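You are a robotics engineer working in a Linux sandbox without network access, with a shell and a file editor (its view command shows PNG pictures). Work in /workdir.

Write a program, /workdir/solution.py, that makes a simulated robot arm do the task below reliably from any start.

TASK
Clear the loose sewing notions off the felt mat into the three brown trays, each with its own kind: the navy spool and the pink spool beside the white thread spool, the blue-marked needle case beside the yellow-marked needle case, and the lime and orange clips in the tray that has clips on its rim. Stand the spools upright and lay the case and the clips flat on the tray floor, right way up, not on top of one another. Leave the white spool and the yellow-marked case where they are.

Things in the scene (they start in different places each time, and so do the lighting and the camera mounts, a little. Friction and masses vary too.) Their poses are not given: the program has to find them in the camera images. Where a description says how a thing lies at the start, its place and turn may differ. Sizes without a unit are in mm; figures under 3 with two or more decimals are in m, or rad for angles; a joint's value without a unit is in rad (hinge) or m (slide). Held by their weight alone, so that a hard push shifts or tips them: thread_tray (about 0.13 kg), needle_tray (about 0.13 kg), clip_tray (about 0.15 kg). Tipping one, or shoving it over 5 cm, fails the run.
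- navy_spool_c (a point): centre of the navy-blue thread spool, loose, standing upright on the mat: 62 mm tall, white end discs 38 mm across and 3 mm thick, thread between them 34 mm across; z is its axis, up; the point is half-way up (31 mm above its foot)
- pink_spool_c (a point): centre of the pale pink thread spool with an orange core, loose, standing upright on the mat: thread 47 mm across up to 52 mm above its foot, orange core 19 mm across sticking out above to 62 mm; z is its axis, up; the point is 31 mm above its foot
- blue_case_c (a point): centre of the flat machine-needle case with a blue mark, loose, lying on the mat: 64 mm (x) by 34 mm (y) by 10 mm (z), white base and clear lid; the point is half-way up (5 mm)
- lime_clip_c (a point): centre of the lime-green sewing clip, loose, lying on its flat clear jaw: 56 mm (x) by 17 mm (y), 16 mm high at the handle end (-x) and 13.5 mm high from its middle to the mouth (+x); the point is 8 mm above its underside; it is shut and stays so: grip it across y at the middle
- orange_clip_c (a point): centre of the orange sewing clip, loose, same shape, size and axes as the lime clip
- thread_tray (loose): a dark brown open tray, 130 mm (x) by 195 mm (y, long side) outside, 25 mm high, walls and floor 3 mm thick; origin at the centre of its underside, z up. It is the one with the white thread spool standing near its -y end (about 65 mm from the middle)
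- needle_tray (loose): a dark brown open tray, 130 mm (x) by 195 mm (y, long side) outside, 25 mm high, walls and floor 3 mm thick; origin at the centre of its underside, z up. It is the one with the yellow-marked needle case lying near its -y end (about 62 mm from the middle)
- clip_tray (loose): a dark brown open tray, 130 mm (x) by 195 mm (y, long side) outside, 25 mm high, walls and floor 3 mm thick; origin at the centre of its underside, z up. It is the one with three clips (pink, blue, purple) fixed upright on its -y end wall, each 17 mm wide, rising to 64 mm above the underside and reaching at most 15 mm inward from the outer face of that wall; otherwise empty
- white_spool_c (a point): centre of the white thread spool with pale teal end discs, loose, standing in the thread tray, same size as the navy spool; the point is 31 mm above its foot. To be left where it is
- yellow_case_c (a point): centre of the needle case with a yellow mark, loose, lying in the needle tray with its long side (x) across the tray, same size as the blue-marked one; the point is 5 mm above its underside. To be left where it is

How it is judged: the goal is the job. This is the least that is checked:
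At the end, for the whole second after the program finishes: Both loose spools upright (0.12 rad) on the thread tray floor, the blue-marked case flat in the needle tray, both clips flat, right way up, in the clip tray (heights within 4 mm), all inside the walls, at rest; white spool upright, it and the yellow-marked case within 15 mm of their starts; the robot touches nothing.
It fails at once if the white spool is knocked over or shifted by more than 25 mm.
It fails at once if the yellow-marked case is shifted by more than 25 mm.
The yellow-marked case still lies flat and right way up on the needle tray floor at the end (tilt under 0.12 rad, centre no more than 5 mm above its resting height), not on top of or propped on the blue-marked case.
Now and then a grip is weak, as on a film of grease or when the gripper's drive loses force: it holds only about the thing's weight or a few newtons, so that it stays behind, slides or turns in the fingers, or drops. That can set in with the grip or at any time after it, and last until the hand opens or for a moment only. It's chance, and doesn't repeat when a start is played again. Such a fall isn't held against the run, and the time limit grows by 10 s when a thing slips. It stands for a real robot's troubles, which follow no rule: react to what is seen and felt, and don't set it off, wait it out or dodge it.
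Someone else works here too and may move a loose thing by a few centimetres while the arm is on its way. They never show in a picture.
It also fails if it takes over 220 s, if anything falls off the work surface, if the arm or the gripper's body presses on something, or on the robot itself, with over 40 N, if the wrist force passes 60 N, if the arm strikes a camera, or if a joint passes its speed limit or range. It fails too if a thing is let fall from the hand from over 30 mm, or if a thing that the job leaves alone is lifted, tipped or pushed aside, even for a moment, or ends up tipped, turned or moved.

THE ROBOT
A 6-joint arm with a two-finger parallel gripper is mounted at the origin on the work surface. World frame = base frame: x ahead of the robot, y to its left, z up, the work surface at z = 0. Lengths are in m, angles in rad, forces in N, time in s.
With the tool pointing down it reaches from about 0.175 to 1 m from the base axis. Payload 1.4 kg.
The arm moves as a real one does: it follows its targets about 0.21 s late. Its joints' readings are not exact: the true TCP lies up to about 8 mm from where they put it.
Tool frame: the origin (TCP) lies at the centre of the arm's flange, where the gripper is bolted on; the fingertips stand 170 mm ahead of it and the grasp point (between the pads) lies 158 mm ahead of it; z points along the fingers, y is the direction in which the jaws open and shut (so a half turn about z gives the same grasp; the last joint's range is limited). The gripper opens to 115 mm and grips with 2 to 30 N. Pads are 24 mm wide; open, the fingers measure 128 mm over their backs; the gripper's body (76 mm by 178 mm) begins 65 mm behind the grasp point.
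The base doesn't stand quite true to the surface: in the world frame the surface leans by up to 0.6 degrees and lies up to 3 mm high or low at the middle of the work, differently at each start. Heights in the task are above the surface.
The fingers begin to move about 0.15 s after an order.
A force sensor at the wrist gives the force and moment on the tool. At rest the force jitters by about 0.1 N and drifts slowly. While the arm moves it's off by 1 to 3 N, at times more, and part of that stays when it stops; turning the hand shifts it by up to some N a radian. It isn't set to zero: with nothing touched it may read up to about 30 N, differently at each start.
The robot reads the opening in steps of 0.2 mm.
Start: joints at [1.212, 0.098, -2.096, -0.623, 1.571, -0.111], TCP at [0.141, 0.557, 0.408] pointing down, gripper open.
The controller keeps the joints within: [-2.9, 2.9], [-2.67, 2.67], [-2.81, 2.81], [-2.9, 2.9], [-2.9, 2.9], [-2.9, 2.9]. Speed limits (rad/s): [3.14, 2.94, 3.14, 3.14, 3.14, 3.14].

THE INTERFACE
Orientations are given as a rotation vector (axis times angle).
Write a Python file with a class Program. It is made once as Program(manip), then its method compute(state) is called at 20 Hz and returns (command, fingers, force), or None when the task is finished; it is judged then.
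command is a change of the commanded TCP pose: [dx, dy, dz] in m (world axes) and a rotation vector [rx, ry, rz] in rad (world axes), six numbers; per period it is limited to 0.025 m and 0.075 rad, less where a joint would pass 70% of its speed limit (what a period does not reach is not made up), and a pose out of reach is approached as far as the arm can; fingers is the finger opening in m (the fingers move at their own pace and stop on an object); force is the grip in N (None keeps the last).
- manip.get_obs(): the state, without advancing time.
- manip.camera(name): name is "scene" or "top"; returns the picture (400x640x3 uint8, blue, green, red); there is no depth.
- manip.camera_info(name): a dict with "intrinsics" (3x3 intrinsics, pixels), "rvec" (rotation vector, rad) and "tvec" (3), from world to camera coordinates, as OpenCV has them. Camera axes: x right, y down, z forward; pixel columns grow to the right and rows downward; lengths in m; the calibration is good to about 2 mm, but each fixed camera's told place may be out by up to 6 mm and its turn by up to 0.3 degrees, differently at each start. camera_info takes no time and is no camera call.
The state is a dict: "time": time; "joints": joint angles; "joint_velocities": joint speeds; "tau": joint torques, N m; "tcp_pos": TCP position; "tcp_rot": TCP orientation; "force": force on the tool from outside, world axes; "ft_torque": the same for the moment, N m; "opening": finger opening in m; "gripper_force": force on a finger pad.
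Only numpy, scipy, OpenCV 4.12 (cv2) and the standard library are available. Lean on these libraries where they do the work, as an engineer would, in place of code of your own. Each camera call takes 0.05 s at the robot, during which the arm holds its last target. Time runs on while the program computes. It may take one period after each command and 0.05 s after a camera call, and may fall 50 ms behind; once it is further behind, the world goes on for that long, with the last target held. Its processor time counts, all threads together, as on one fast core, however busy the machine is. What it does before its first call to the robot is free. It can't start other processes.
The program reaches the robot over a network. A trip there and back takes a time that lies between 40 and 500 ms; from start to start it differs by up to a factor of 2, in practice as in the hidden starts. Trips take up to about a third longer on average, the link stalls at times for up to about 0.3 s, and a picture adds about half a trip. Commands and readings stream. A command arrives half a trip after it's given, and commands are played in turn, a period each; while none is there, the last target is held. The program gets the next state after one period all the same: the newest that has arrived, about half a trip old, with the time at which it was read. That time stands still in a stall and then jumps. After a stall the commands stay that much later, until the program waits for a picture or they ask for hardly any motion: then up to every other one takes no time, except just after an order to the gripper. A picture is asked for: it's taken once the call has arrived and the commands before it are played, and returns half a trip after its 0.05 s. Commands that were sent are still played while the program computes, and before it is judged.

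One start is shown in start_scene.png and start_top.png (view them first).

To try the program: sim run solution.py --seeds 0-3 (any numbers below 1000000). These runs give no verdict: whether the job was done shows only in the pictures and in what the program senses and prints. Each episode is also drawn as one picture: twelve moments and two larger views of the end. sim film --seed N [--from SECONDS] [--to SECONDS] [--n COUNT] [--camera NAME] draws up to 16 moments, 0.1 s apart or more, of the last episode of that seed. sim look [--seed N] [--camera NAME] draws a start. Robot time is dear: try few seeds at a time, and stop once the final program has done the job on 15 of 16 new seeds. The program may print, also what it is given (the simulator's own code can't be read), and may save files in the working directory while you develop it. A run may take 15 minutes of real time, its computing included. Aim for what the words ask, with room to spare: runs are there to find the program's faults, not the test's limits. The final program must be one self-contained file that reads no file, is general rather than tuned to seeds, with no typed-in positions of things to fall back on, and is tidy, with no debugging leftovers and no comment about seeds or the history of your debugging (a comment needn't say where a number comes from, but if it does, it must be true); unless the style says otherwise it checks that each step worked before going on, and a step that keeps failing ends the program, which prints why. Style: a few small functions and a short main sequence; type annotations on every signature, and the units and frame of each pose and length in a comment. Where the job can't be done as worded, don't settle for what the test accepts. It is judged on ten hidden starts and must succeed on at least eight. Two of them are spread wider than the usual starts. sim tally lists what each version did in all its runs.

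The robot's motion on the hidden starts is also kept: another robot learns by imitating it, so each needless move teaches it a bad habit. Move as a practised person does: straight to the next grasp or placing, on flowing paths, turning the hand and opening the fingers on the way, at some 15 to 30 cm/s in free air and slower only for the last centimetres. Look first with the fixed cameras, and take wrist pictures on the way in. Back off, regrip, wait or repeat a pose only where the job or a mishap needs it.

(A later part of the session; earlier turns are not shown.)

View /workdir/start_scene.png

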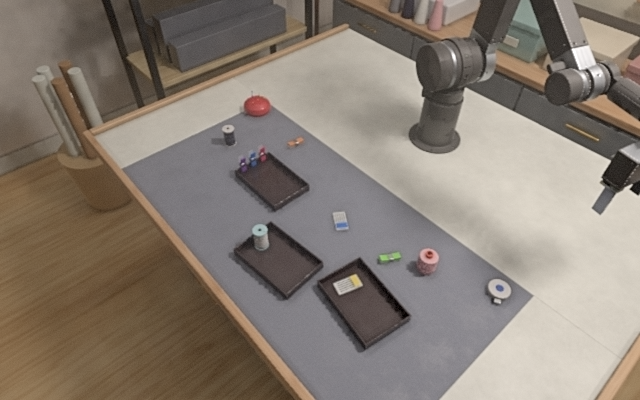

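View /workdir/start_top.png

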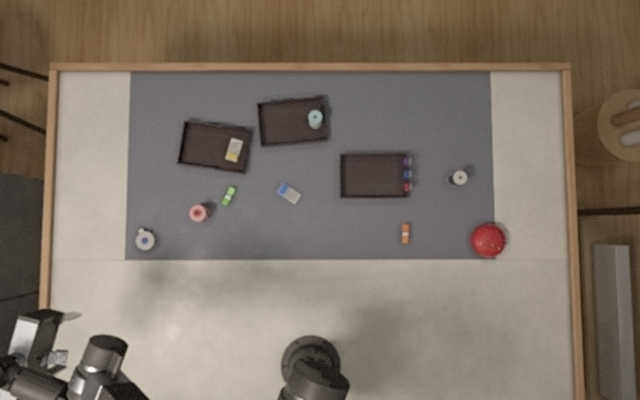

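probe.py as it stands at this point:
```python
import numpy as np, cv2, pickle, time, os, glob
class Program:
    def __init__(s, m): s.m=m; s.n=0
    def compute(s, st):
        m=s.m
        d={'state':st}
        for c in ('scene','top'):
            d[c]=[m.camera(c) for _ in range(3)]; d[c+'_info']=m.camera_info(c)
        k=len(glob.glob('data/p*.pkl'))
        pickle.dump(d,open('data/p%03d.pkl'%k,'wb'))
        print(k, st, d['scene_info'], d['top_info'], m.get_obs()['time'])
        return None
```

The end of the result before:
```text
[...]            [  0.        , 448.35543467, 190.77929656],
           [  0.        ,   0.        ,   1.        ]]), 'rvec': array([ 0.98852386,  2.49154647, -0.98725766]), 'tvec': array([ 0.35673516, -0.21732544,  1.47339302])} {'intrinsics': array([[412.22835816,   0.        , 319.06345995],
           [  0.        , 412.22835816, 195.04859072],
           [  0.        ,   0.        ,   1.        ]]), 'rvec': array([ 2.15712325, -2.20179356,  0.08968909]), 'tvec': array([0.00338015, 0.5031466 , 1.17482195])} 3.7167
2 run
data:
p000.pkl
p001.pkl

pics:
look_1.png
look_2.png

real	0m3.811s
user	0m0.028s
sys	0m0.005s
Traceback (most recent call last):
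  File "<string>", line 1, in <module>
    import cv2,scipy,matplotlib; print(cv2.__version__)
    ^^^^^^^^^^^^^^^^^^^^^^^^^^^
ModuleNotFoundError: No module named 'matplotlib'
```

```bash
cd /workdir; sed -i 's/print(k, st.*/print(k, m.get_obs()["time"])/' probe.py; sim run probe.py --seeds 2-15 | grep -v peaks | tr '\n' ' '; cat > v.py <<'E'
import pickle,cv2,numpy as np,glob
D=[pickle.load(open(f,'rb')) for f in sorted(glob.glob('data/p*.pkl'))]
for c in('top','scene'):
    ims=[d[c][0] for d in D]
    if c=='top': ims=[i[40:300,70:570] for i in ims]
    else: ims=[i[60:400,70:570] for i in ims]
    cv2.imwrite(f'm_{c}.png',np.vstack([np.hstack(ims[i:i+4]) for i in range(0,16,4)]))
d=D[0]
cv2.imwrite('z_top.png',cv2.resize(d['top'][0][80:270,120:520],None,fx=4,fy=4,interpolation=cv2.INTER_CUBIC))
cv2.imwrite('z_scene.png',cv2.resize(d['scene'][0][80:380,150:550],None,fx=4,fy=4,interpolation=cv2.INTER_CUBIC))
for c in('top','scene'):
  print(np.std(d[c][0].astype(float)-d[c][1])/1.414)
  for d in D[:4]:
    R=cv2.Rodrigues(d[c+'_info']['rvec'])[0];print(-R.T@d[c+'_info']['tvec'])
E
python3 v.py
```

View /workdir/m_top.png

View /workdir/m_scene.png

View /workdir/z_top.png

View /workdir/z_scene.png

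```text
seed 2: ran (4.34 s)   printed:     3 2.8917 seed 3: ran (5.11 s)   printed:     5 3.6083 seed 4: ran (4.73 s)   printed:     4 3.2583 seed 5: ran (3.83 s)   printed:     2 2.4083 seed 6: ran (4.59 s)   printed:     7 3.125 seed 7: ran (5.09 s)   printed:     9 3.5917 seed 8: ran (3.49 s)   printed:     6 2.0917 seed 9: ran (4.54 s)   printed:     8 3.0833 seed 10: ran (5.07 s)   printed:     12 3.5667 seed 11: ran (3.99 s)   printed:     10 2.5583 seed 12: ran (3.91 s)   printed:     11 2.4833 seed 13: ran (4.73 s)   printed:     13 3.2583 seed 14: ran (4.28 s)   printed:     14 2.8417 seed 15: ran (4.23 s)   printed:     15 2.775 14 run 1.7753020203388097
[ 0.41366656 -0.02327386  1.19234512]
[ 0.40510399 -0.00571885  1.21211905]
[ 0.40705728 -0.00545681  1.20040357]
[0.40419048 0.0016411  1.21764732]
1.9117720664056
[1.06217502 0.61458937 0.96366238]
[1.07280538 0.59677554 0.91560084]
[1.06861936 0.59888213 0.94926183]
[1.07904918 0.62093158 0.94726341]
```

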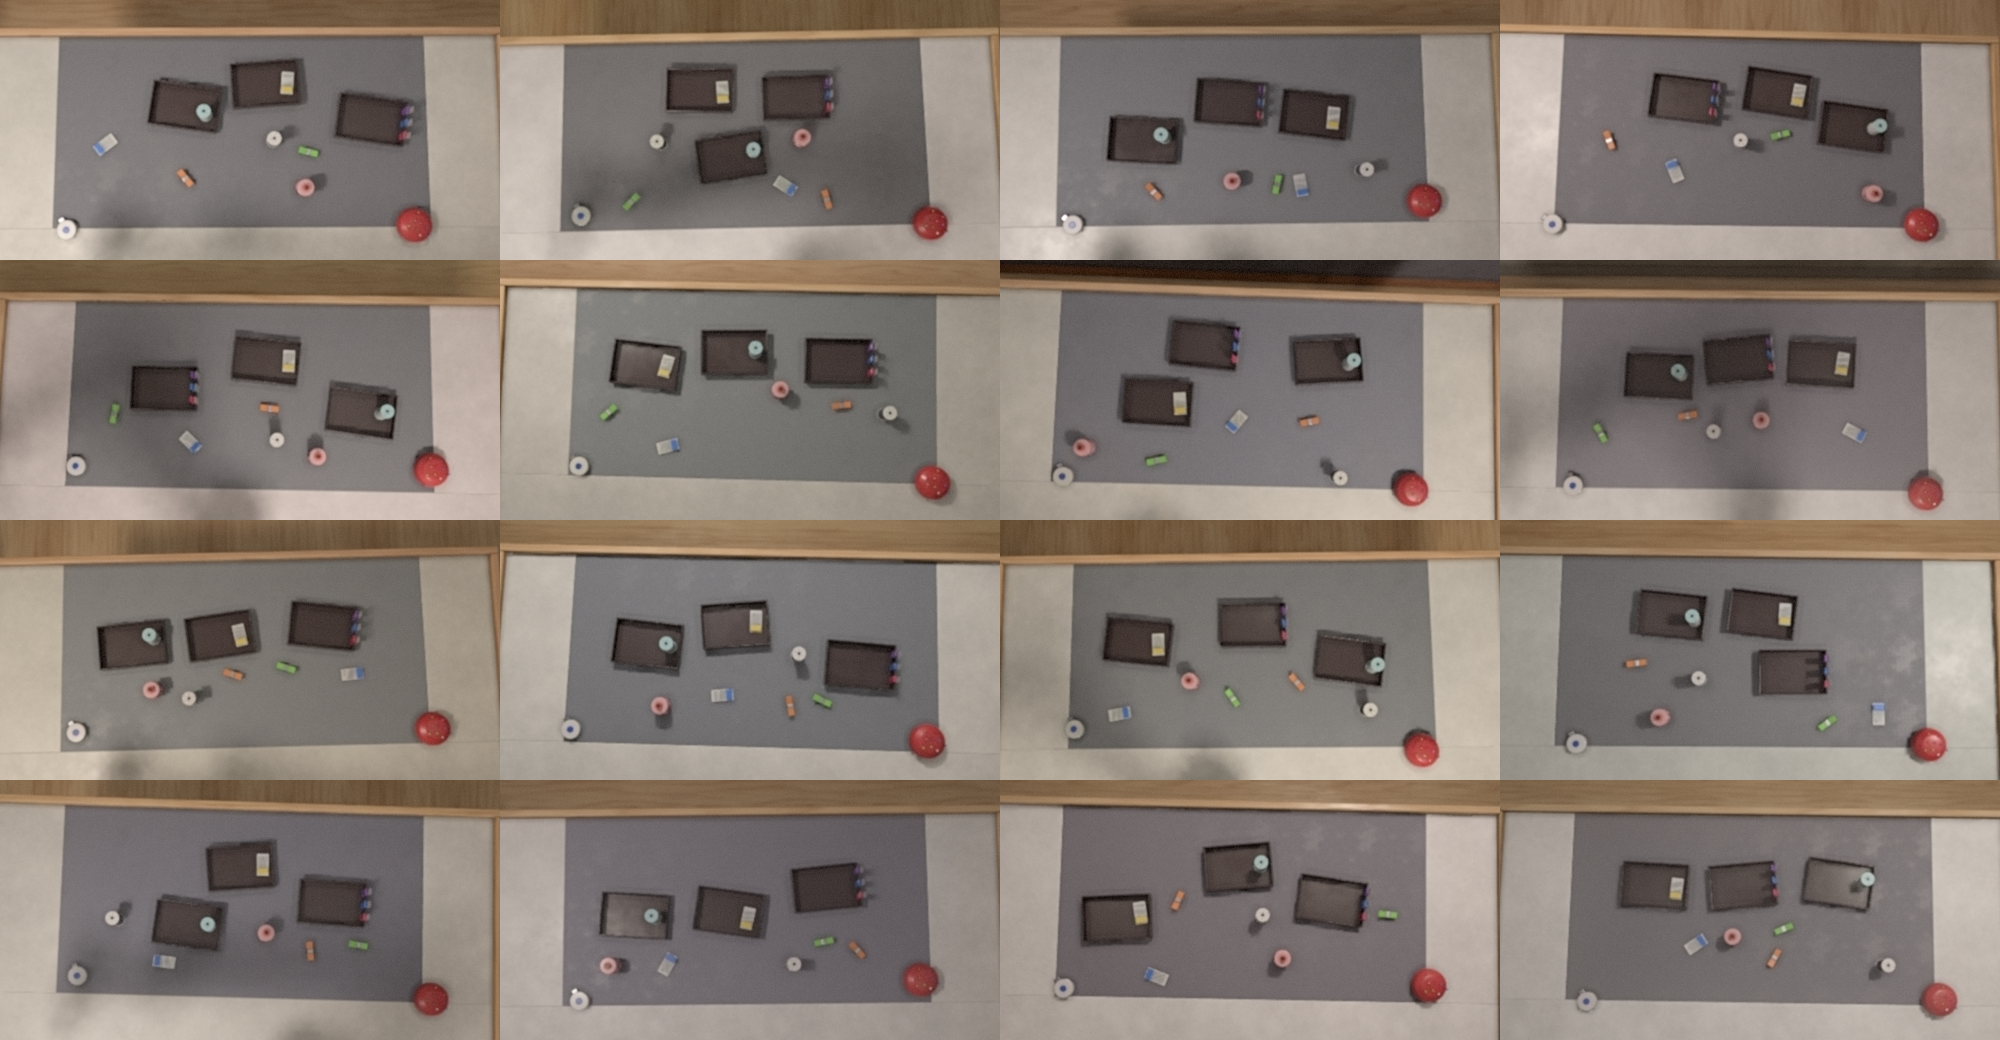

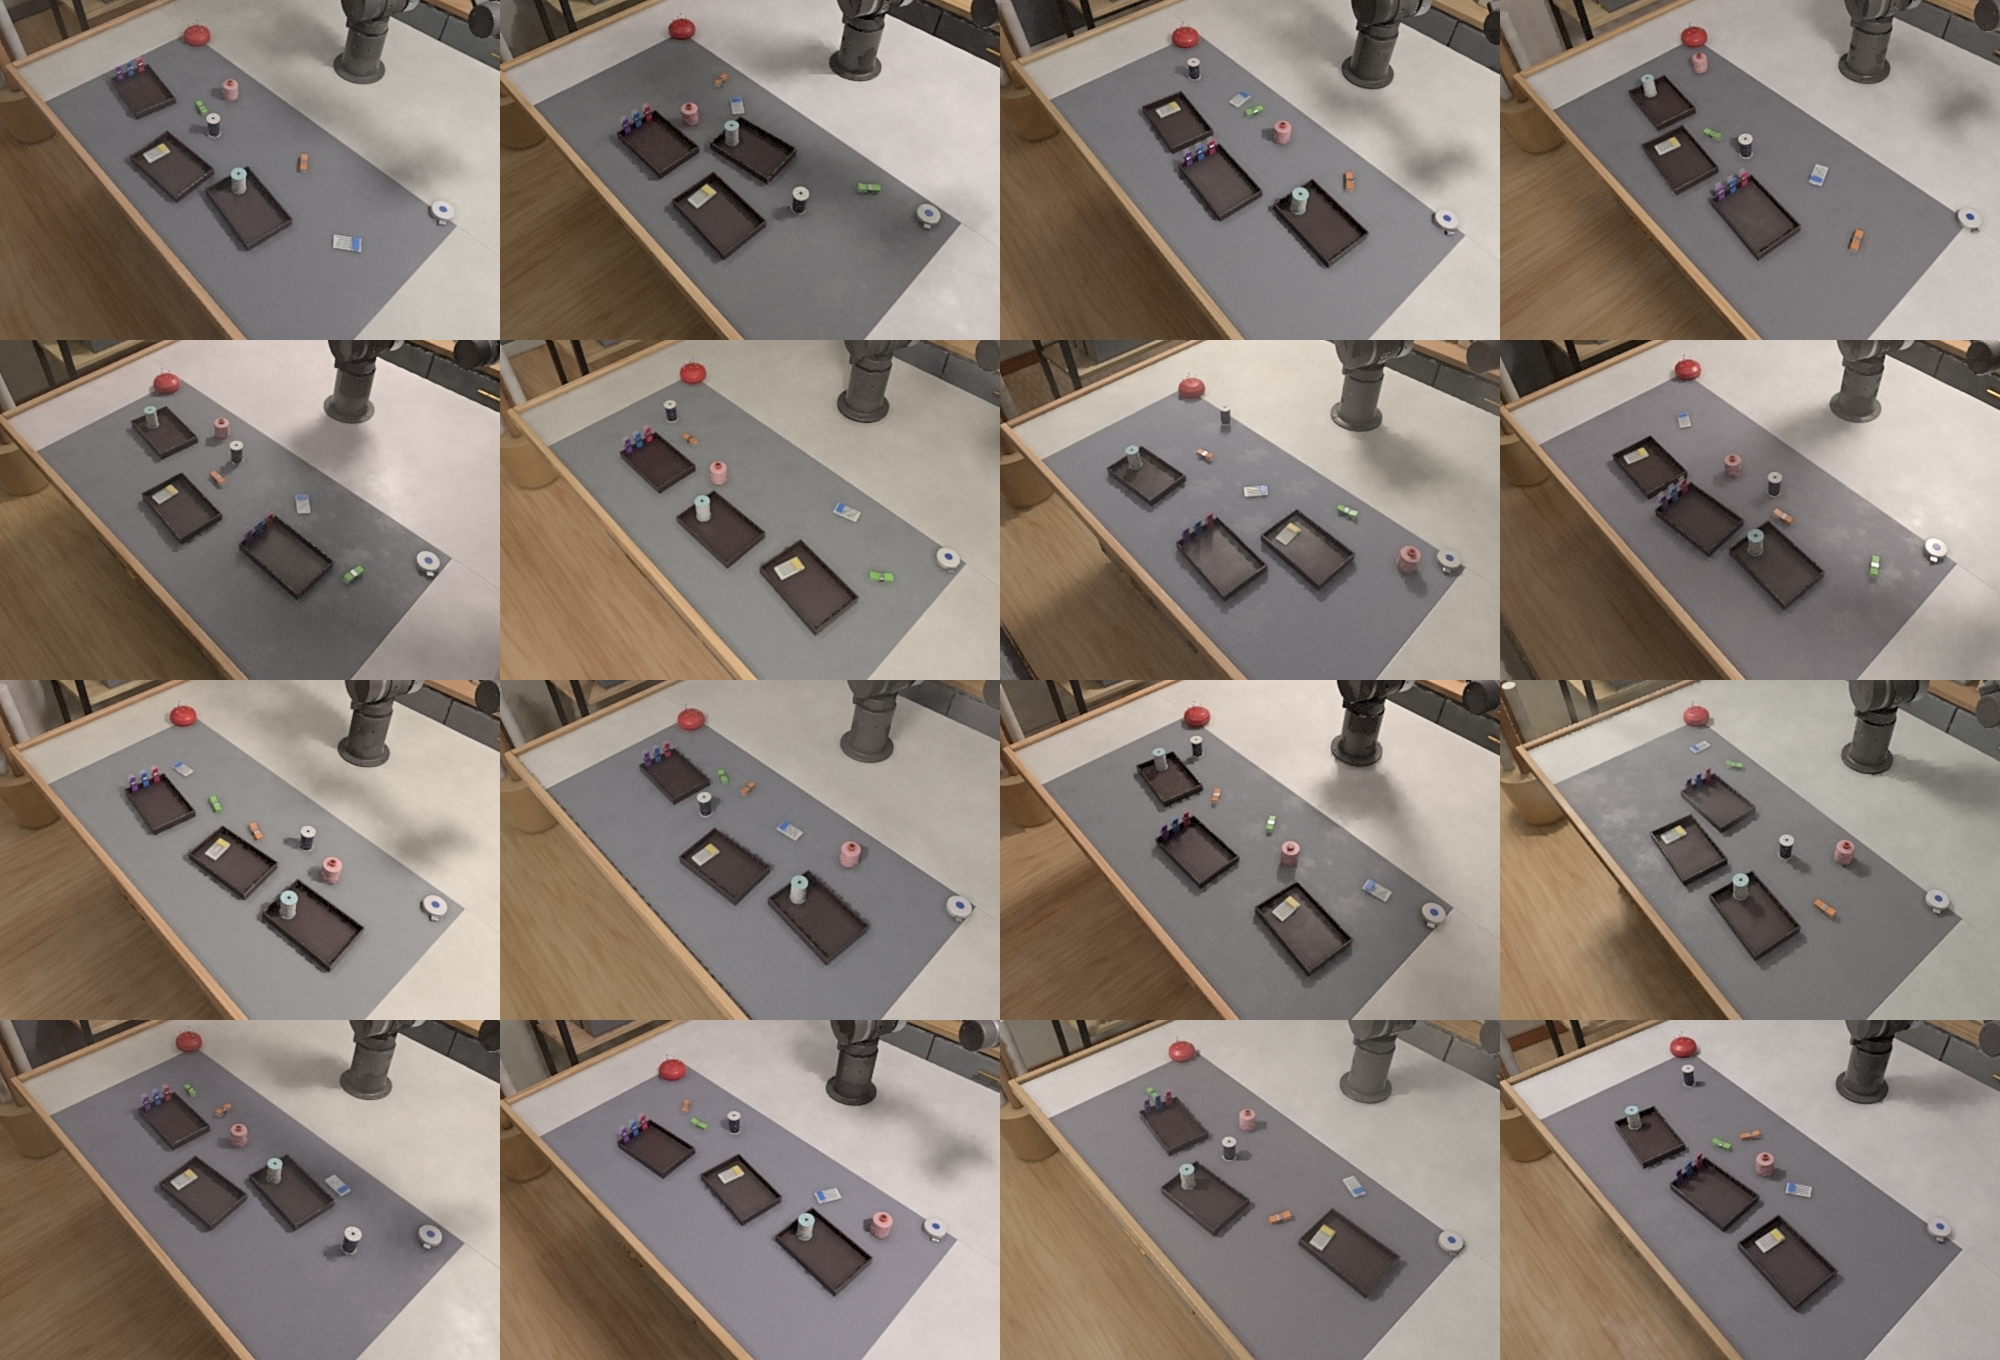

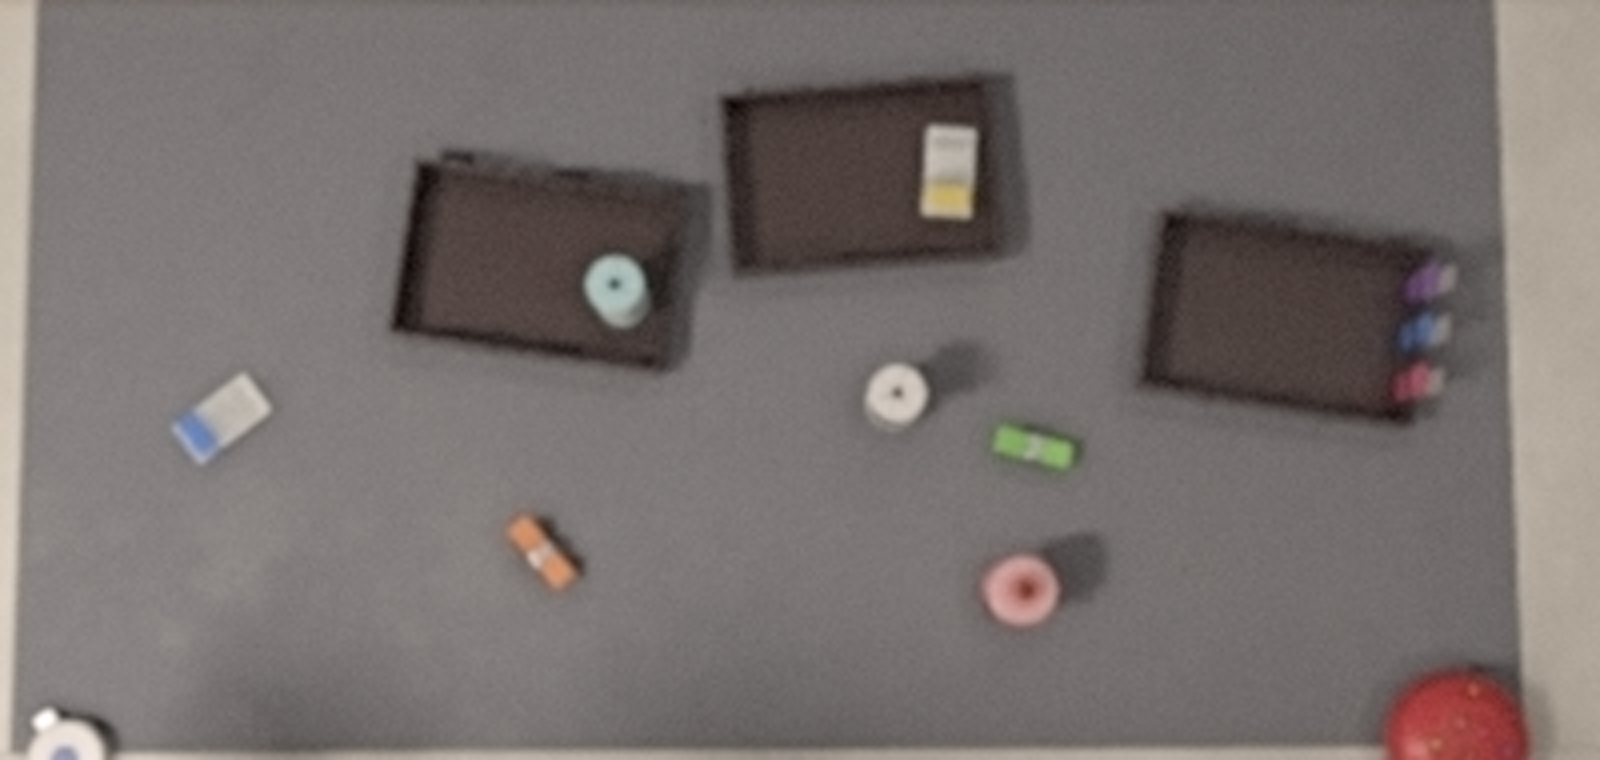

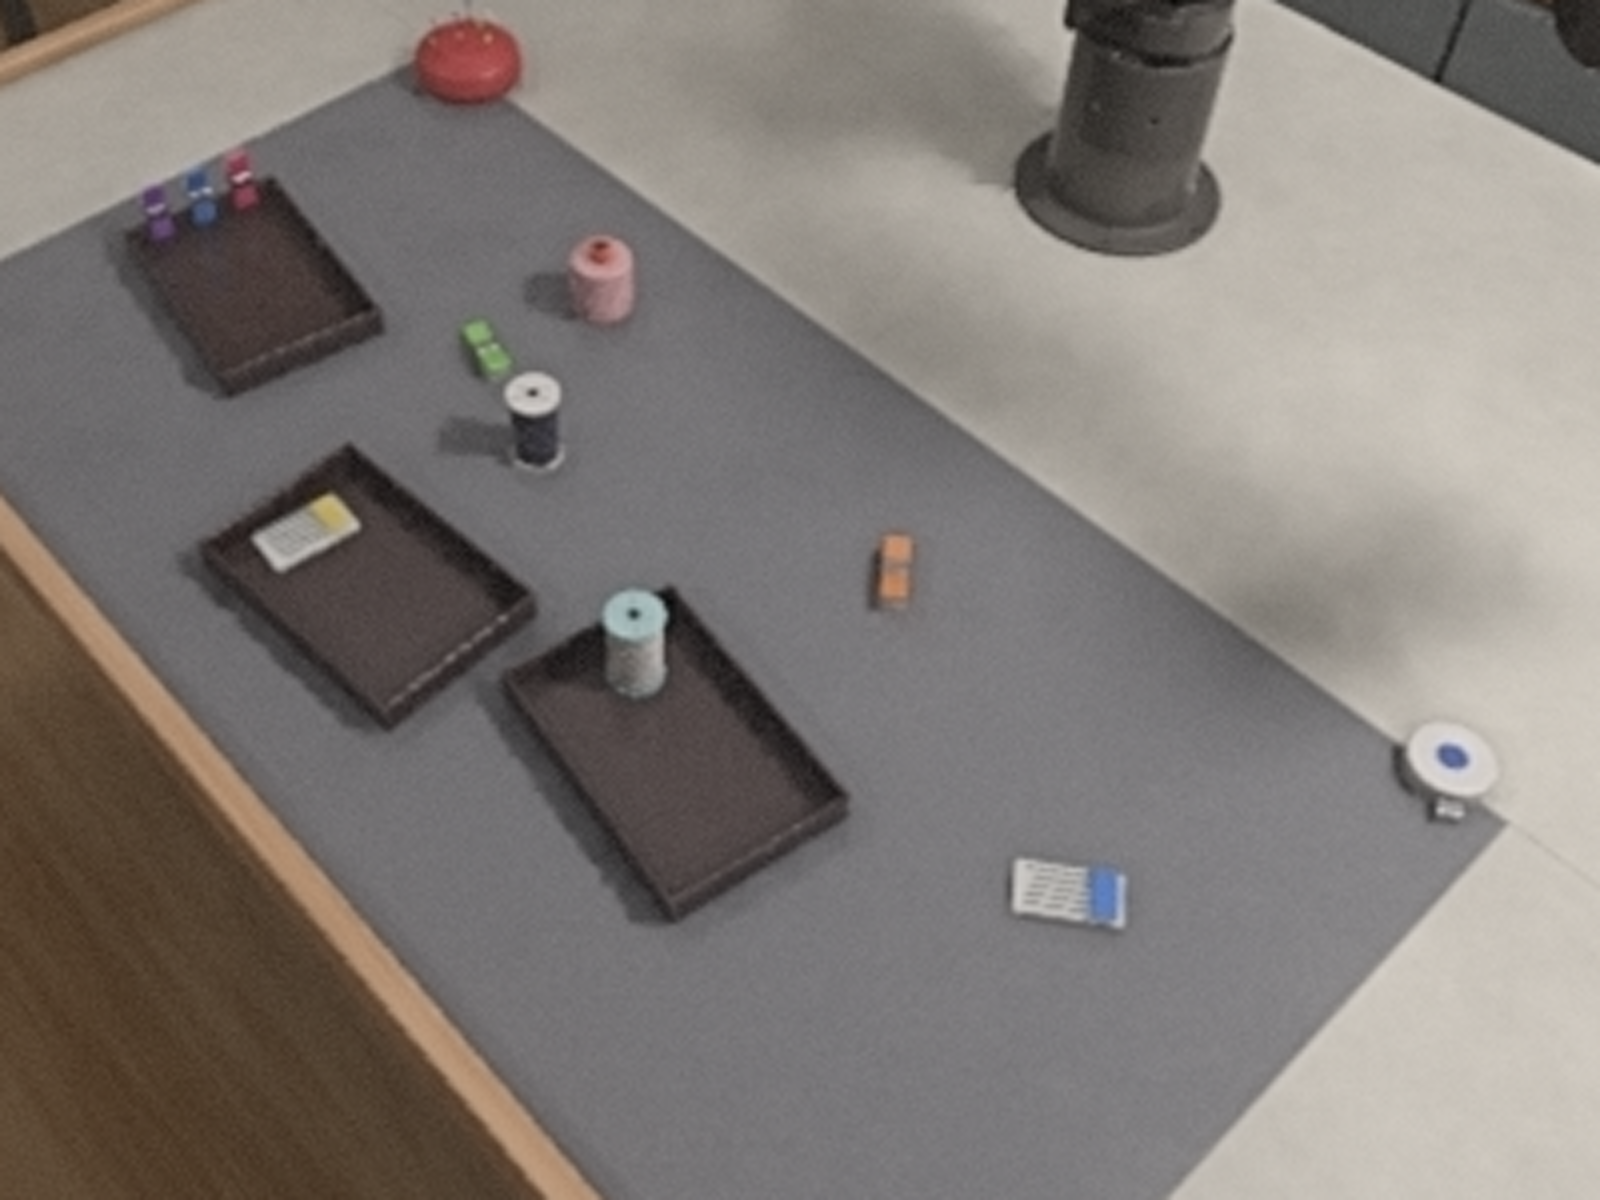

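```bash
cd /workdir; cat > probe2.py <<'E'
import numpy as np, cv2, pickle, glob
from scipy.spatial.transform import Rotation as R
from scipy.ndimage import gaussian_filter1d
def rot(y): return R.from_euler('z',y)*R.from_euler('x',np.pi)
class Program:
    def __init__(s, m): s.m=m; s.g=None; s.log=[]; s.pics=[]; s.f=0.115
    def go(s,p,v=0.25):
        p=np.array(p,float); n=int(max(np.linalg.norm(p[:3]-s.p[:3])/v,abs(p[3]-s.p[3])/1.0)/0.05)+1
        P=np.vstack([[s.p]*6,np.linspace(s.p,p,n+1),[p]*6]); P=gaussian_filter1d(P,2,axis=0,mode='nearest',truncate=3)
        for q in P: yield from s.step(q)
    def step(s,q):
        d=q-s.p; s.p=q.copy(); yield ([*d[:3],0,0,d[3]],s.f,10)
    def wait(s,n):
        for _ in range(n): yield from s.step(s.p)
    def pic(s):
        d={c:s.m.camera(c) for c in('scene','top')}; d['state']=s.m.get_obs(); d['cmd']=s.p.copy()
        for c in('scene','top'): d[c+'_info']=s.m.camera_info(c)
        s.pics.append(d)
    def main(s):
        M=R.from_rotvec(s.st['tcp_rot']).as_matrix()
        s.p=np.array([*s.st['tcp_pos'],np.arctan2(M[1,0],M[0,0])]); s.pic()
        s.f=0.07
        for p in ([.42,.3,.26,0.6],[.45,0,.26,-0.8],[.45,-.3,.26,-1.5],[.36,.15,.26,0.]):
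            yield from s.go(p); yield from s.wait(5); s.pic()
        yield from s.go([.36,.15,.185,0]); yield from s.wait(15)
        f0=s.st['force'][2]
        while s.st['force'][2]-f0<5 and s.p[2]>.155: yield from s.step(s.p-[0,0,.00025,0])
        yield from s.wait(15); s.pic()
        yield from s.go(s.p+[0,0,.03,0]); s.f=0; yield from s.wait(30);s.pic(); s.f=.07; yield from s.wait(30)
        pickle.dump((s.log,s.pics),open('data/g%d.pkl'%len(glob.glob('data/g*')),'wb'))
    def compute(s, st):
        s.st=st
        if s.g is None: s.g=s.main()
        o=next(s.g,None); s.log.append((st,s.p.copy(),s.f)); return o
E
sim run probe2.py --seeds 0; cat > v2.py <<'E'
import pickle,cv2,numpy as np
L,P=pickle.load(open('data/g0.pkl','rb'))
np.set_printoptions(precision=4,suppress=True,linewidth=200)
for i,(st,p,f) in enumerate(L):
    if i<60 and i%2==0 or i>len(L)-200 and i%2==0: print(i,round(st['time'],2),p,st['tcp_pos'],st['force'].round(1),f,round(st['opening'],4),round(st['gripper_force'],1))
def crop(d,c):
    I=d[c+'_info'];u=cv2.projectPoints(np.array([d['state']['tcp_pos']-[0,0,.12]]),I['rvec'],I['tvec'],I['intrinsics'],None)[0].ravel()
    return cv2.resize(cv2.getRectSubPix(d[c],(130,130),tuple(u)),None,fx=4,fy=4,interpolation=cv2.INTER_CUBIC)
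cv2.imwrite('g.png',np.vstack([np.hstack([crop(d,c) for d in Q]) for c,Q in(('scene',P[1:4]),('top',P[1:4]),('scene',P[4:7]))]))
E
python3 v2.py
```

View /workdir/g.png

```text
seed 0: ran (24.73 s)
  peaks (forces smoothed over 0.04 s; joint_speed as a share of its limit): {'wrist_N': 41.44, 'joint_speed': 0.28}
seed 0 drawn, picture: /workdir/pics/film_17_0.png
1 run
0 0.0 [0.141  0.5574 0.4082 1.323 ] [0.141  0.5574 0.4082] [  5.6  10.7 -18. ] 0.07 0.1151 0.0
2 0.73 [0.1411 0.5573 0.4082 1.3227] [0.141  0.5574 0.4083] [  5.5  10.8 -18.1] 0.07 0.1151 0.0
4 0.83 [0.1423 0.5562 0.4075 1.3196] [0.141  0.5574 0.4083] [  5.6  10.6 -17.8] 0.07 0.1151 0.0
6 0.93 [0.1476 0.5514 0.4047 1.306 ] [0.141  0.5574 0.4083] [  5.6  10.8 -18.1] 0.07 0.1151 0.0
8 1.03 [0.1592 0.5406 0.3986 1.2758] [0.141  0.5574 0.4083] [  5.6  10.8 -17.9] 0.07 0.1126 0.0
10 1.12 [0.175  0.5261 0.3902 1.2351] [0.141  0.5574 0.4083] [  5.4  10.7 -18. ] 0.07 0.1005 0.0
12 1.23 [0.1918 0.5106 0.3813 1.1915] [0.142  0.5569 0.4084] [  5.3  11.  -18.1] 0.07 0.0836 0.0
14 1.33 [0.2087 0.495  0.3723 1.1477] [0.146  0.5534 0.4066] [  4.3  11.5 -17.9] 0.07 0.072 0.0
16 1.43 [0.2256 0.4794 0.3633 1.1039] [0.1548 0.5452 0.4015] [  5.7  10.3 -18.1] 0.07 0.0702 0.0
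18 1.53 [0.2425 0.4638 0.3543 1.0601] [0.1674 0.5333 0.3943] [  5.   11.6 -18.4] 0.07 0.07 0.0
20 1.62 [0.2594 0.4482 0.3453 1.0163] [0.1812 0.5206 0.3869] [  6.3  11.7 -16.9] 0.07 0.07 0.0
22 1.73 [0.2763 0.4326 0.3364 0.9725] [0.1975 0.5057 0.3784] [  7.   11.5 -18.4] 0.07 0.07 0.0
24 1.83 [0.2932 0.417  0.3274 0.9286] [0.2155 0.489  0.3689] [  6.9  10.7 -18.2] 0.07 0.07 0.0
26 1.93 [0.3101 0.4014 0.3184 0.8848] [0.2308 0.4746 0.3615] [  8.5  10.8 -18. ] 0.07 0.07 0.0
28 2.03 [0.327  0.3858 0.3094 0.841 ] [0.2491 0.4578 0.3522] [  8.7  10.7 -17.7] 0.07 0.07 0.0
30 2.13 [0.3439 0.3702 0.3004 0.7972] [0.2659 0.4422 0.3432] [  7.5  10.2 -17.4] 0.07 0.07 0.0
32 2.23 [0.3608 0.3546 0.2914 0.7534] [0.2828 0.4266 0.3342] [  8.1  10.4 -17.6] 0.07 0.07 0.0
34 2.33 [0.3777 0.339  0.2825 0.7096] [0.2996 0.411  0.3252] [  9.   11.1 -17.9] 0.07 0.07 0.0
36 2.42 [0.3942 0.3238 0.2737 0.6669] [0.3151 0.3968 0.317 ] [  8.9   9.6 -18.8] 0.07 0.07 0.0
38 2.52 [0.4084 0.3107 0.2662 0.6302] [0.3319 0.3812 0.3081] [  7.9   8.8 -18. ] 0.07 0.07 0.0
40 2.62 [0.4168 0.3029 0.2617 0.6083] [0.3488 0.3656 0.2991] [  9.7   8.4 -18.1] 0.07 0.07 0.0
42 2.73 [0.4196 0.3004 0.2602 0.6011] [0.3656 0.3501 0.2901] [ 10.4   9.4 -19.5] 0.07 0.07 0.0
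44 2.83 [0.42 0.3  0.26 0.6 ] [0.3832 0.3332 0.2801] [ 10.4   9.2 -18.1] 0.07 0.07 0.0
46 2.93 [0.42 0.3  0.26 0.6 ] [0.3979 0.3192 0.2716] [ 10.8   8.5 -18. ] 0.07 0.07 0.0
48 3.03 [0.42 0.3  0.26 0.6 ] [0.4091 0.3088 0.2653] [ 11.2   7.  -17.3] 0.07 0.07 0.0
50 3.13 [0.42 0.3  0.26 0.6 ] [0.4155 0.3033 0.262 ] [ 10.5   7.5 -18.4] 0.07 0.07 0.0
52 3.98 [0.42   0.3    0.26   0.5999] [0.42   0.3001 0.2601] [ 10.5   7.7 -18. ] 0.07 0.07 0.0
54 4.08 [0.4201 0.2995 0.26   0.5975] [0.42   0.3    0.2601] [ 10.3   7.9 -18. ] 0.07 0.07 0.0
56 4.17 [0.4204 0.2961 0.26   0.5818] [0.42   0.3    0.2601] [ 10.2   8.  -18. ] 0.07 0.07 0.0
58 4.27 [0.4214 0.2857 0.26   0.5335] [0.42   0.3    0.2601] [ 10.4   8.  -18.1] 0.07 0.07 0.0
164 11.05 [ 0.4062 -0.0811  0.26   -0.7703] [ 0.4293 -0.1954  0.2599] [  9.6  -4.6 -17.9] 0.07 0.07 0.0
166 11.16 [ 0.4014 -0.0568  0.26   -0.6892] [ 0.4241 -0.1691  0.26  ] [  7.4  -3.6 -18.7] 0.07 0.07 0.0
168 11.24 [ 0.3965 -0.0324  0.26   -0.6081] [ 0.4201 -0.1489  0.26  ] [  8.8  -3.5 -18.1] 0.07 0.07 0.0
170 11.35 [ 0.3916 -0.0081  0.26   -0.527 ] [ 0.4148 -0.1226  0.26  ] [  8.9  -4.3 -17.6] 0.07 0.07 0.0
172 11.46 [ 0.3868  0.0162  0.26   -0.4459] [ 0.4095 -0.0963  0.26  ] [ 10.8  -4.  -19.1] 0.07 0.07 0.0
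174 11.55 [ 0.3819  0.0405  0.26   -0.3649] [ 0.4051 -0.074   0.26  ] [ 10.1  -3.  -18.4] 0.07 0.07 0.0
176 11.66 [ 0.377   0.0649  0.26   -0.2838] [ 0.3998 -0.0477  0.26  ] [ 11.2  -3.2 -17. ] 0.07 0.07 0.0
178 11.76 [ 0.3722  0.0892  0.26   -0.2028] [ 0.3949 -0.0235  0.26  ] [ 11.5  -2.6 -17.3] 0.07 0.07 0.0
180 11.85 [ 0.3674  0.1129  0.26   -0.1237] [ 0.3904 -0.0012  0.2601] [ 10.9  -2.  -17.2] 0.07 0.07 0.0
182 11.96 [ 0.3634  0.1332  0.26   -0.0559] [0.3852 0.025  0.2601] [ 13.1  -0.9 -18.6] 0.07 0.07 0.0
184 12.05 [ 0.3609  0.1454  0.26   -0.0153] [0.3807 0.0472 0.2601] [ 12.    0.5 -19.3] 0.07 0.07 0.0
186 12.15 [ 0.3601  0.1494  0.26   -0.0021] [0.3758 0.0714 0.2601] [ 13.5   0.5 -18.4] 0.07 0.07 0.0
188 12.26 [ 0.36    0.15    0.26   -0.0001] [0.3702 0.0971 0.2602] [ 12.2   3.2 -18.1] 0.07 0.07 0.0
190 12.36 [0.36 0.15 0.26 0.  ] [0.3656 0.1185 0.2605] [ 13.1   3.5 -18.9] 0.07 0.07 0.0
192 12.46 [0.36 0.15 0.26 0.  ] [0.3623 0.1346 0.2607] [ 11.4   3.7 -17.4] 0.07 0.07 0.0
194 12.55 [0.36 0.15 0.26 0.  ] [0.3605 0.1432 0.2606] [ 12.1   3.9 -17.4] 0.07 0.07 0.0
196 13.38 [0.36 0.15 0.26 0.  ] [0.36   0.15   0.2601] [ 12.5   3.  -18.1] 0.07 0.07 0.0
198 13.49 [0.36   0.15   0.2595 0.    ] [0.36   0.15   0.2601] [ 12.1   3.  -17.9] 0.07 0.07 0.0
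200 13.59 [0.36   0.15   0.2559 0.    ] [0.36   0.15   0.2601] [ 12.3   3.  -18. ] 0.07 0.07 0.0
202 13.69 [0.36   0.15   0.2452 0.    ] [0.36   0.15   0.2601] [ 12.5   3.2 -17.7] 0.07 0.07 0.0
204 13.79 [0.36   0.15   0.2274 0.    ] [0.36   0.15   0.2601] [ 12.1   2.8 -17.9] 0.07 0.07 0.0
206 13.9 [0.36   0.15   0.2081 0.    ] [0.36   0.15   0.2596] [ 11.9   3.  -17.7] 0.07 0.07 0.0
208 14.0 [0.36   0.15   0.1933 0.    ] [0.3604 0.1502 0.2582] [ 12.3   3.5 -17.1] 0.07 0.07 0.0
210 14.09 [0.36   0.15   0.1867 0.    ] [0.361  0.1503 0.253 ] [ 11.6   3.3 -16.7] 0.07 0.07 0.0
212 14.19 [0.36   0.15   0.1851 0.    ] [0.3614 0.1504 0.2405] [ 12.2   3.1 -17.5] 0.07 0.07 0.0
214 14.29 [0.36  0.15  0.185 0.   ] [0.361  0.1503 0.2224] [ 12.6   3.7 -17.4] 0.07 0.07 0.0
216 14.39 [0.36  0.15  0.185 0.   ] [0.3602 0.1501 0.2042] [ 12.6   2.7 -18.4] 0.07 0.07 0.0
218 14.49 [0.36  0.15  0.185 0.   ] [0.3597 0.15   0.1913] [ 12.3   3.5 -18.3] 0.07 0.07 0.0
220 14.59 [0.36  0.15  0.185 0.   ] [0.3595 0.15   0.1856] [ 12.4   3.3 -18.8] 0.07 0.07 0.0
222 14.69 [0.36  0.15  0.185 0.   ] [0.3598 0.15   0.1853] [ 12.3   3.2 -18.2] 0.07 0.07 0.0
224 14.79 [0.36  0.15  0.185 0.   ] [0.3601 0.1501 0.1862] [ 12.3   3.  -17.9] 0.07 0.07 0.0
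226 14.9 [0.36  0.15  0.185 0.   ] [0.3602 0.1502 0.1865] [ 12.1   2.9 -17.9] 0.07 0.07 0.0
228 14.99 [0.36  0.15  0.185 0.   ] [0.3602 0.1501 0.1863] [ 12.5   3.1 -17.9] 0.07 0.07 0.0
230 15.09 [0.36   0.15   0.1847 0.    ] [0.3601 0.1501 0.1858] [ 12.    3.2 -17.7] 0.07 0.07 0.0
232 15.19 [0.36   0.15   0.1842 0.    ] [0.36   0.1501 0.1855] [ 12.3   3.3 -17.8] 0.07 0.07 0.0
234 15.29 [0.36   0.15   0.1837 0.    ] [0.36   0.1501 0.1853] [ 12.1   3.3 -17.9] 0.07 0.07 0.0
236 15.4 [0.36   0.15   0.1832 0.    ] [0.36   0.1501 0.1852] [ 12.2   3.  -17.9] 0.07 0.07 0.0
238 15.5 [0.36   0.15   0.1827 0.    ] [0.36   0.1501 0.1851] [ 12.3   2.8 -17.9] 0.07 0.07 0.0
240 15.59 [0.36   0.15   0.1822 0.    ] [0.36   0.1501 0.1847] [ 12.2   2.8 -17.8] 0.07 0.07 0.0
242 15.7 [0.36   0.15   0.1817 0.    ] [0.36   0.1501 0.1841] [ 12.5   3.2 -17.8] 0.07 0.07 0.0
244 15.79 [0.36   0.15   0.1812 0.    ] [0.36   0.1501 0.1836] [ 12.8   3.4 -18.2] 0.07 0.07 0.0
246 15.89 [0.36   0.15   0.1807 0.    ] [0.36   0.1501 0.1832] [ 12.4   3.2 -18. ] 0.07 0.07 0.0
248 15.99 [0.36   0.15   0.1802 0.    ] [0.36   0.1501 0.1827] [ 12.1   3.3 -17.8] 0.07 0.07 0.0
250 16.09 [0.36   0.15   0.1797 0.    ] [0.36   0.1501 0.1822] [ 12.4   3.4 -17.8] 0.07 0.07 0.0
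252 16.2 [0.36   0.15   0.1792 0.    ] [0.36   0.1501 0.1817] [ 12.4   3.  -18.1] 0.07 0.07 0.0
254 16.29 [0.36   0.15   0.1787 0.    ] [0.36   0.1501 0.1812] [ 12.2   3.1 -17.8] 0.07 0.07 0.0
256 16.39 [0.36   0.15   0.1782 0.    ] [0.36   0.1501 0.1807] [ 12.    3.  -17.7] 0.07 0.07 0.0
258 16.5 [0.36   0.15   0.1777 0.    ] [0.36   0.1501 0.1802] [ 12.4   3.3 -18.1] 0.07 0.07 0.0
260 16.59 [0.36   0.15   0.1772 0.    ] [0.36   0.1501 0.1797] [ 12.2   3.  -18.1] 0.07 0.07 0.0
262 16.7 [0.36   0.15   0.1767 0.    ] [0.36   0.1501 0.1792] [ 12.2   3.3 -18. ] 0.07 0.07 0.0
264 16.79 [0.36   0.15   0.1762 0.    ] [0.36   0.1501 0.1788] [ 12.2   3.1 -18.4] 0.07 0.07 0.0
266 16.89 [0.36   0.15   0.1757 0.    ] [0.36   0.1501 0.1783] [ 12.7   2.9 -18. ] 0.07 0.07 0.0
268 16.99 [0.36   0.15   0.1752 0.    ] [0.36   0.1501 0.1778] [ 12.4   2.8 -17.9] 0.07 0.07 0.0
270 17.1 [0.36   0.15   0.1747 0.    ] [0.36   0.1501 0.1773] [ 11.8   3.  -15.4] 0.07 0.07 1.1
272 17.2 [0.36   0.15   0.1747 0.    ] [0.3599 0.1501 0.1771] [ 7.3  1.3 -7.1] 0.07 0.07 5.4
274 17.3 [0.36   0.15   0.1747 0.    ] [0.3598 0.15   0.177 ] [2.3 0.1 1.2] 0.07 0.07 9.6
276 17.39 [0.36   0.15   0.1747 0.    ] [0.3596 0.15   0.1768] [-0.5 -0.9  8.2] 0.07 0.07 13.0
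278 17.49 [0.36   0.15   0.1747 0.    ] [0.3595 0.15   0.1767] [-3.7 -1.6 14.9] 0.07 0.07 16.5
280 17.6 [0.36   0.15   0.1747 0.    ] [0.3593 0.1499 0.1766] [-5.1 -2.  18.2] 0.07 0.07 18.3
282 17.69 [0.36   0.15   0.1747 0.    ] [0.3593 0.1499 0.1766] [-5.4 -1.9 18.8] 0.07 0.07 18.5
284 17.79 [0.36   0.15   0.1747 0.    ] [0.3593 0.1499 0.1766] [-5.6 -1.9 18.8] 0.07 0.07 18.5
286 17.9 [0.36   0.15   0.1748 0.    ] [0.3593 0.1499 0.1766] [-5.7 -1.8 19.1] 0.07 0.07 18.6
288 18.76 [0.36   0.15   0.1749 0.    ] [0.3593 0.1499 0.1766] [-5.7 -1.8 19. ] 0.07 0.07 18.6
290 18.87 [0.36   0.15   0.1763 0.    ] [0.3593 0.1499 0.1766] [-5.5 -1.9 19.1] 0.07 0.07 18.6
292 18.97 [0.36  0.15  0.182 0.   ] [0.3593 0.1499 0.1766] [-5.8 -1.7 19.1] 0.07 0.07 18.6
294 19.06 [0.36   0.15   0.1925 0.    ] [0.3593 0.1499 0.1766] [-5.8 -2.  19.2] 0.07 0.07 18.6
296 19.16 [0.36   0.15   0.2011 0.    ] [0.3593 0.1499 0.1766] [-5.4 -1.8 18.9] 0.07 0.07 18.5
298 19.27 [0.36   0.15   0.2042 0.    ] [0.3595 0.15   0.1768] [5.7 1.2 0. ] 0.07 0.07 9.2
300 19.36 [0.36   0.15   0.2047 0.    ] [0.3599 0.15   0.178 ] [ 11.7   2.6 -19.7] 0.07 0.07 0.0
302 19.47 [0.36   0.15   0.2048 0.    ] [0.3604 0.1501 0.1854] [ 11.6   3.  -18.5] 0 0.07 0.0
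304 19.57 [0.36   0.15   0.2048 0.    ] [0.3606 0.1501 0.195 ] [ 12.5   2.7 -17.9] 0 0.07 0.0
306 19.66 [0.36   0.15   0.2048 0.    ] [0.3608 0.1502 0.2015] [ 12.    3.8 -17.6] 0 0.07 0.0
308 19.77 [0.36   0.15   0.2048 0.    ] [0.3606 0.1501 0.2043] [ 12.5   3.1 -17.8] 0 0.07 0.0
310 19.87 [0.36   0.15   0.2048 0.    ] [0.3602 0.15   0.2041] [ 12.1   2.6 -18.3] 0 0.0682 0.0
312 19.96 [0.36   0.15   0.2048 0.    ] [0.36   0.15   0.2037] [ 12.4   3.2 -17.8] 0 0.0565 0.0
314 20.06 [0.36   0.15   0.2048 0.    ] [0.3599 0.15   0.2039] [ 12.6   3.2 -18. ] 0 0.0411 0.0
316 20.17 [0.36   0.15   0.2048 0.    ] [0.36   0.15   0.2043] [ 12.3   3.2 -17.9] 0 0.0239 0.0
318 20.26 [0.36   0.15   0.2048 0.    ] [0.36   0.15   0.2046] [ 12.5   3.3 -18. ] 0 0.0094 0.0
320 20.37 [0.36   0.15   0.2048 0.    ] [0.36   0.15   0.2047] [ 12.3   3.  -17.8] 0 0.0009 0.0
322 20.47 [0.36   0.15   0.2048 0.    ] [0.36   0.15   0.2048] [ 12.4   2.9 -18.1] 0 0.0005 0.0
324 20.56 [0.36   0.15   0.2048 0.    ] [0.36   0.15   0.2048] [ 12.5   3.  -18.1] 0 0.0005 0.0
326 20.67 [0.36   0.15   0.2048 0.    ] [0.36   0.15   0.2048] [ 12.6   3.2 -18.1] 0 0.0005 0.0
328 20.77 [0.36   0.15   0.2048 0.    ] [0.36   0.15   0.2048] [ 12.5   3.2 -18. ] 0 0.0005 0.0
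330 20.87 [0.36   0.15   0.2048 0.    ] [0.36   0.15   0.2048] [ 12.4   3.2 -18.2] 0 0.0005 0.0
332 20.97 [0.36   0.15   0.2048 0.    ] [0.36   0.15   0.2048] [ 12.5   3.1 -18.2] 0.07 0.0005 0.0
334 21.81 [0.36   0.15   0.2048 0.    ] [0.36   0.15   0.2049] [ 12.4   3.1 -18.2] 0.07 0.0005 0.0
336 21.92 [0.36   0.15   0.2048 0.    ] [0.36   0.15   0.2048] [ 12.4   3.2 -17.9] 0.07 0.0005 0.0
338 22.01 [0.36   0.15   0.2048 0.    ] [0.36   0.15   0.2048] [ 12.5   3.2 -18. ] 0.07 0.0005 0.0
340 22.11 [0.36   0.15   0.2048 0.    ] [0.36   0.15   0.2049] [ 12.6   3.1 -18.2] 0.07 0.0024 0.0
342 22.21 [0.36   0.15   0.2048 0.    ] [0.36   0.15   0.2049] [ 12.7   3.  -18.2] 0.07 0.0152 0.0
344 22.32 [0.36   0.15   0.2048 0.    ] [0.36   0.15   0.2049] [ 12.4   3.3 -18. ] 0.07 0.032 0.0
346 22.41 [0.36   0.15   0.2048 0.    ] [0.36   0.15   0.2048] [ 12.7   3.2 -18.1] 0.07 0.0465 0.0
348 22.51 [0.36   0.15   0.2048 0.    ] [0.36   0.15   0.2048] [ 12.5   3.4 -18. ] 0.07 0.0624 0.0
350 22.61 [0.36   0.15   0.2048 0.    ] [0.36   0.15   0.2048] [ 12.3   3.3 -18.1] 0.07 0.0691 0.0
352 22.71 [0.36   0.15   0.2048 0.    ] [0.36   0.15   0.2049] [ 12.8   3.3 -18. ] 0.07 0.0699 0.0
354 22.81 [0.36   0.15   0.2048 0.    ] [0.36   0.15   0.2048] [ 12.2   3.1 -18. ] 0.07 0.07 0.0
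356 22.91 [0.36   0.15   0.2048 0.    ] [0.36   0.15   0.2049] [ 12.3   3.4 -18.2] 0.07 0.07 0.0
358 23.01 [0.36   0.15   0.2048 0.    ] [0.36   0.15   0.2049] [ 12.4   3.4 -18. ] 0.07 0.07 0.0
360 23.1 [0.36   0.15   0.2048 0.    ] [0.36   0.15   0.2048] [ 12.5   3.3 -18.1] 0.07 0.07 0.0
```

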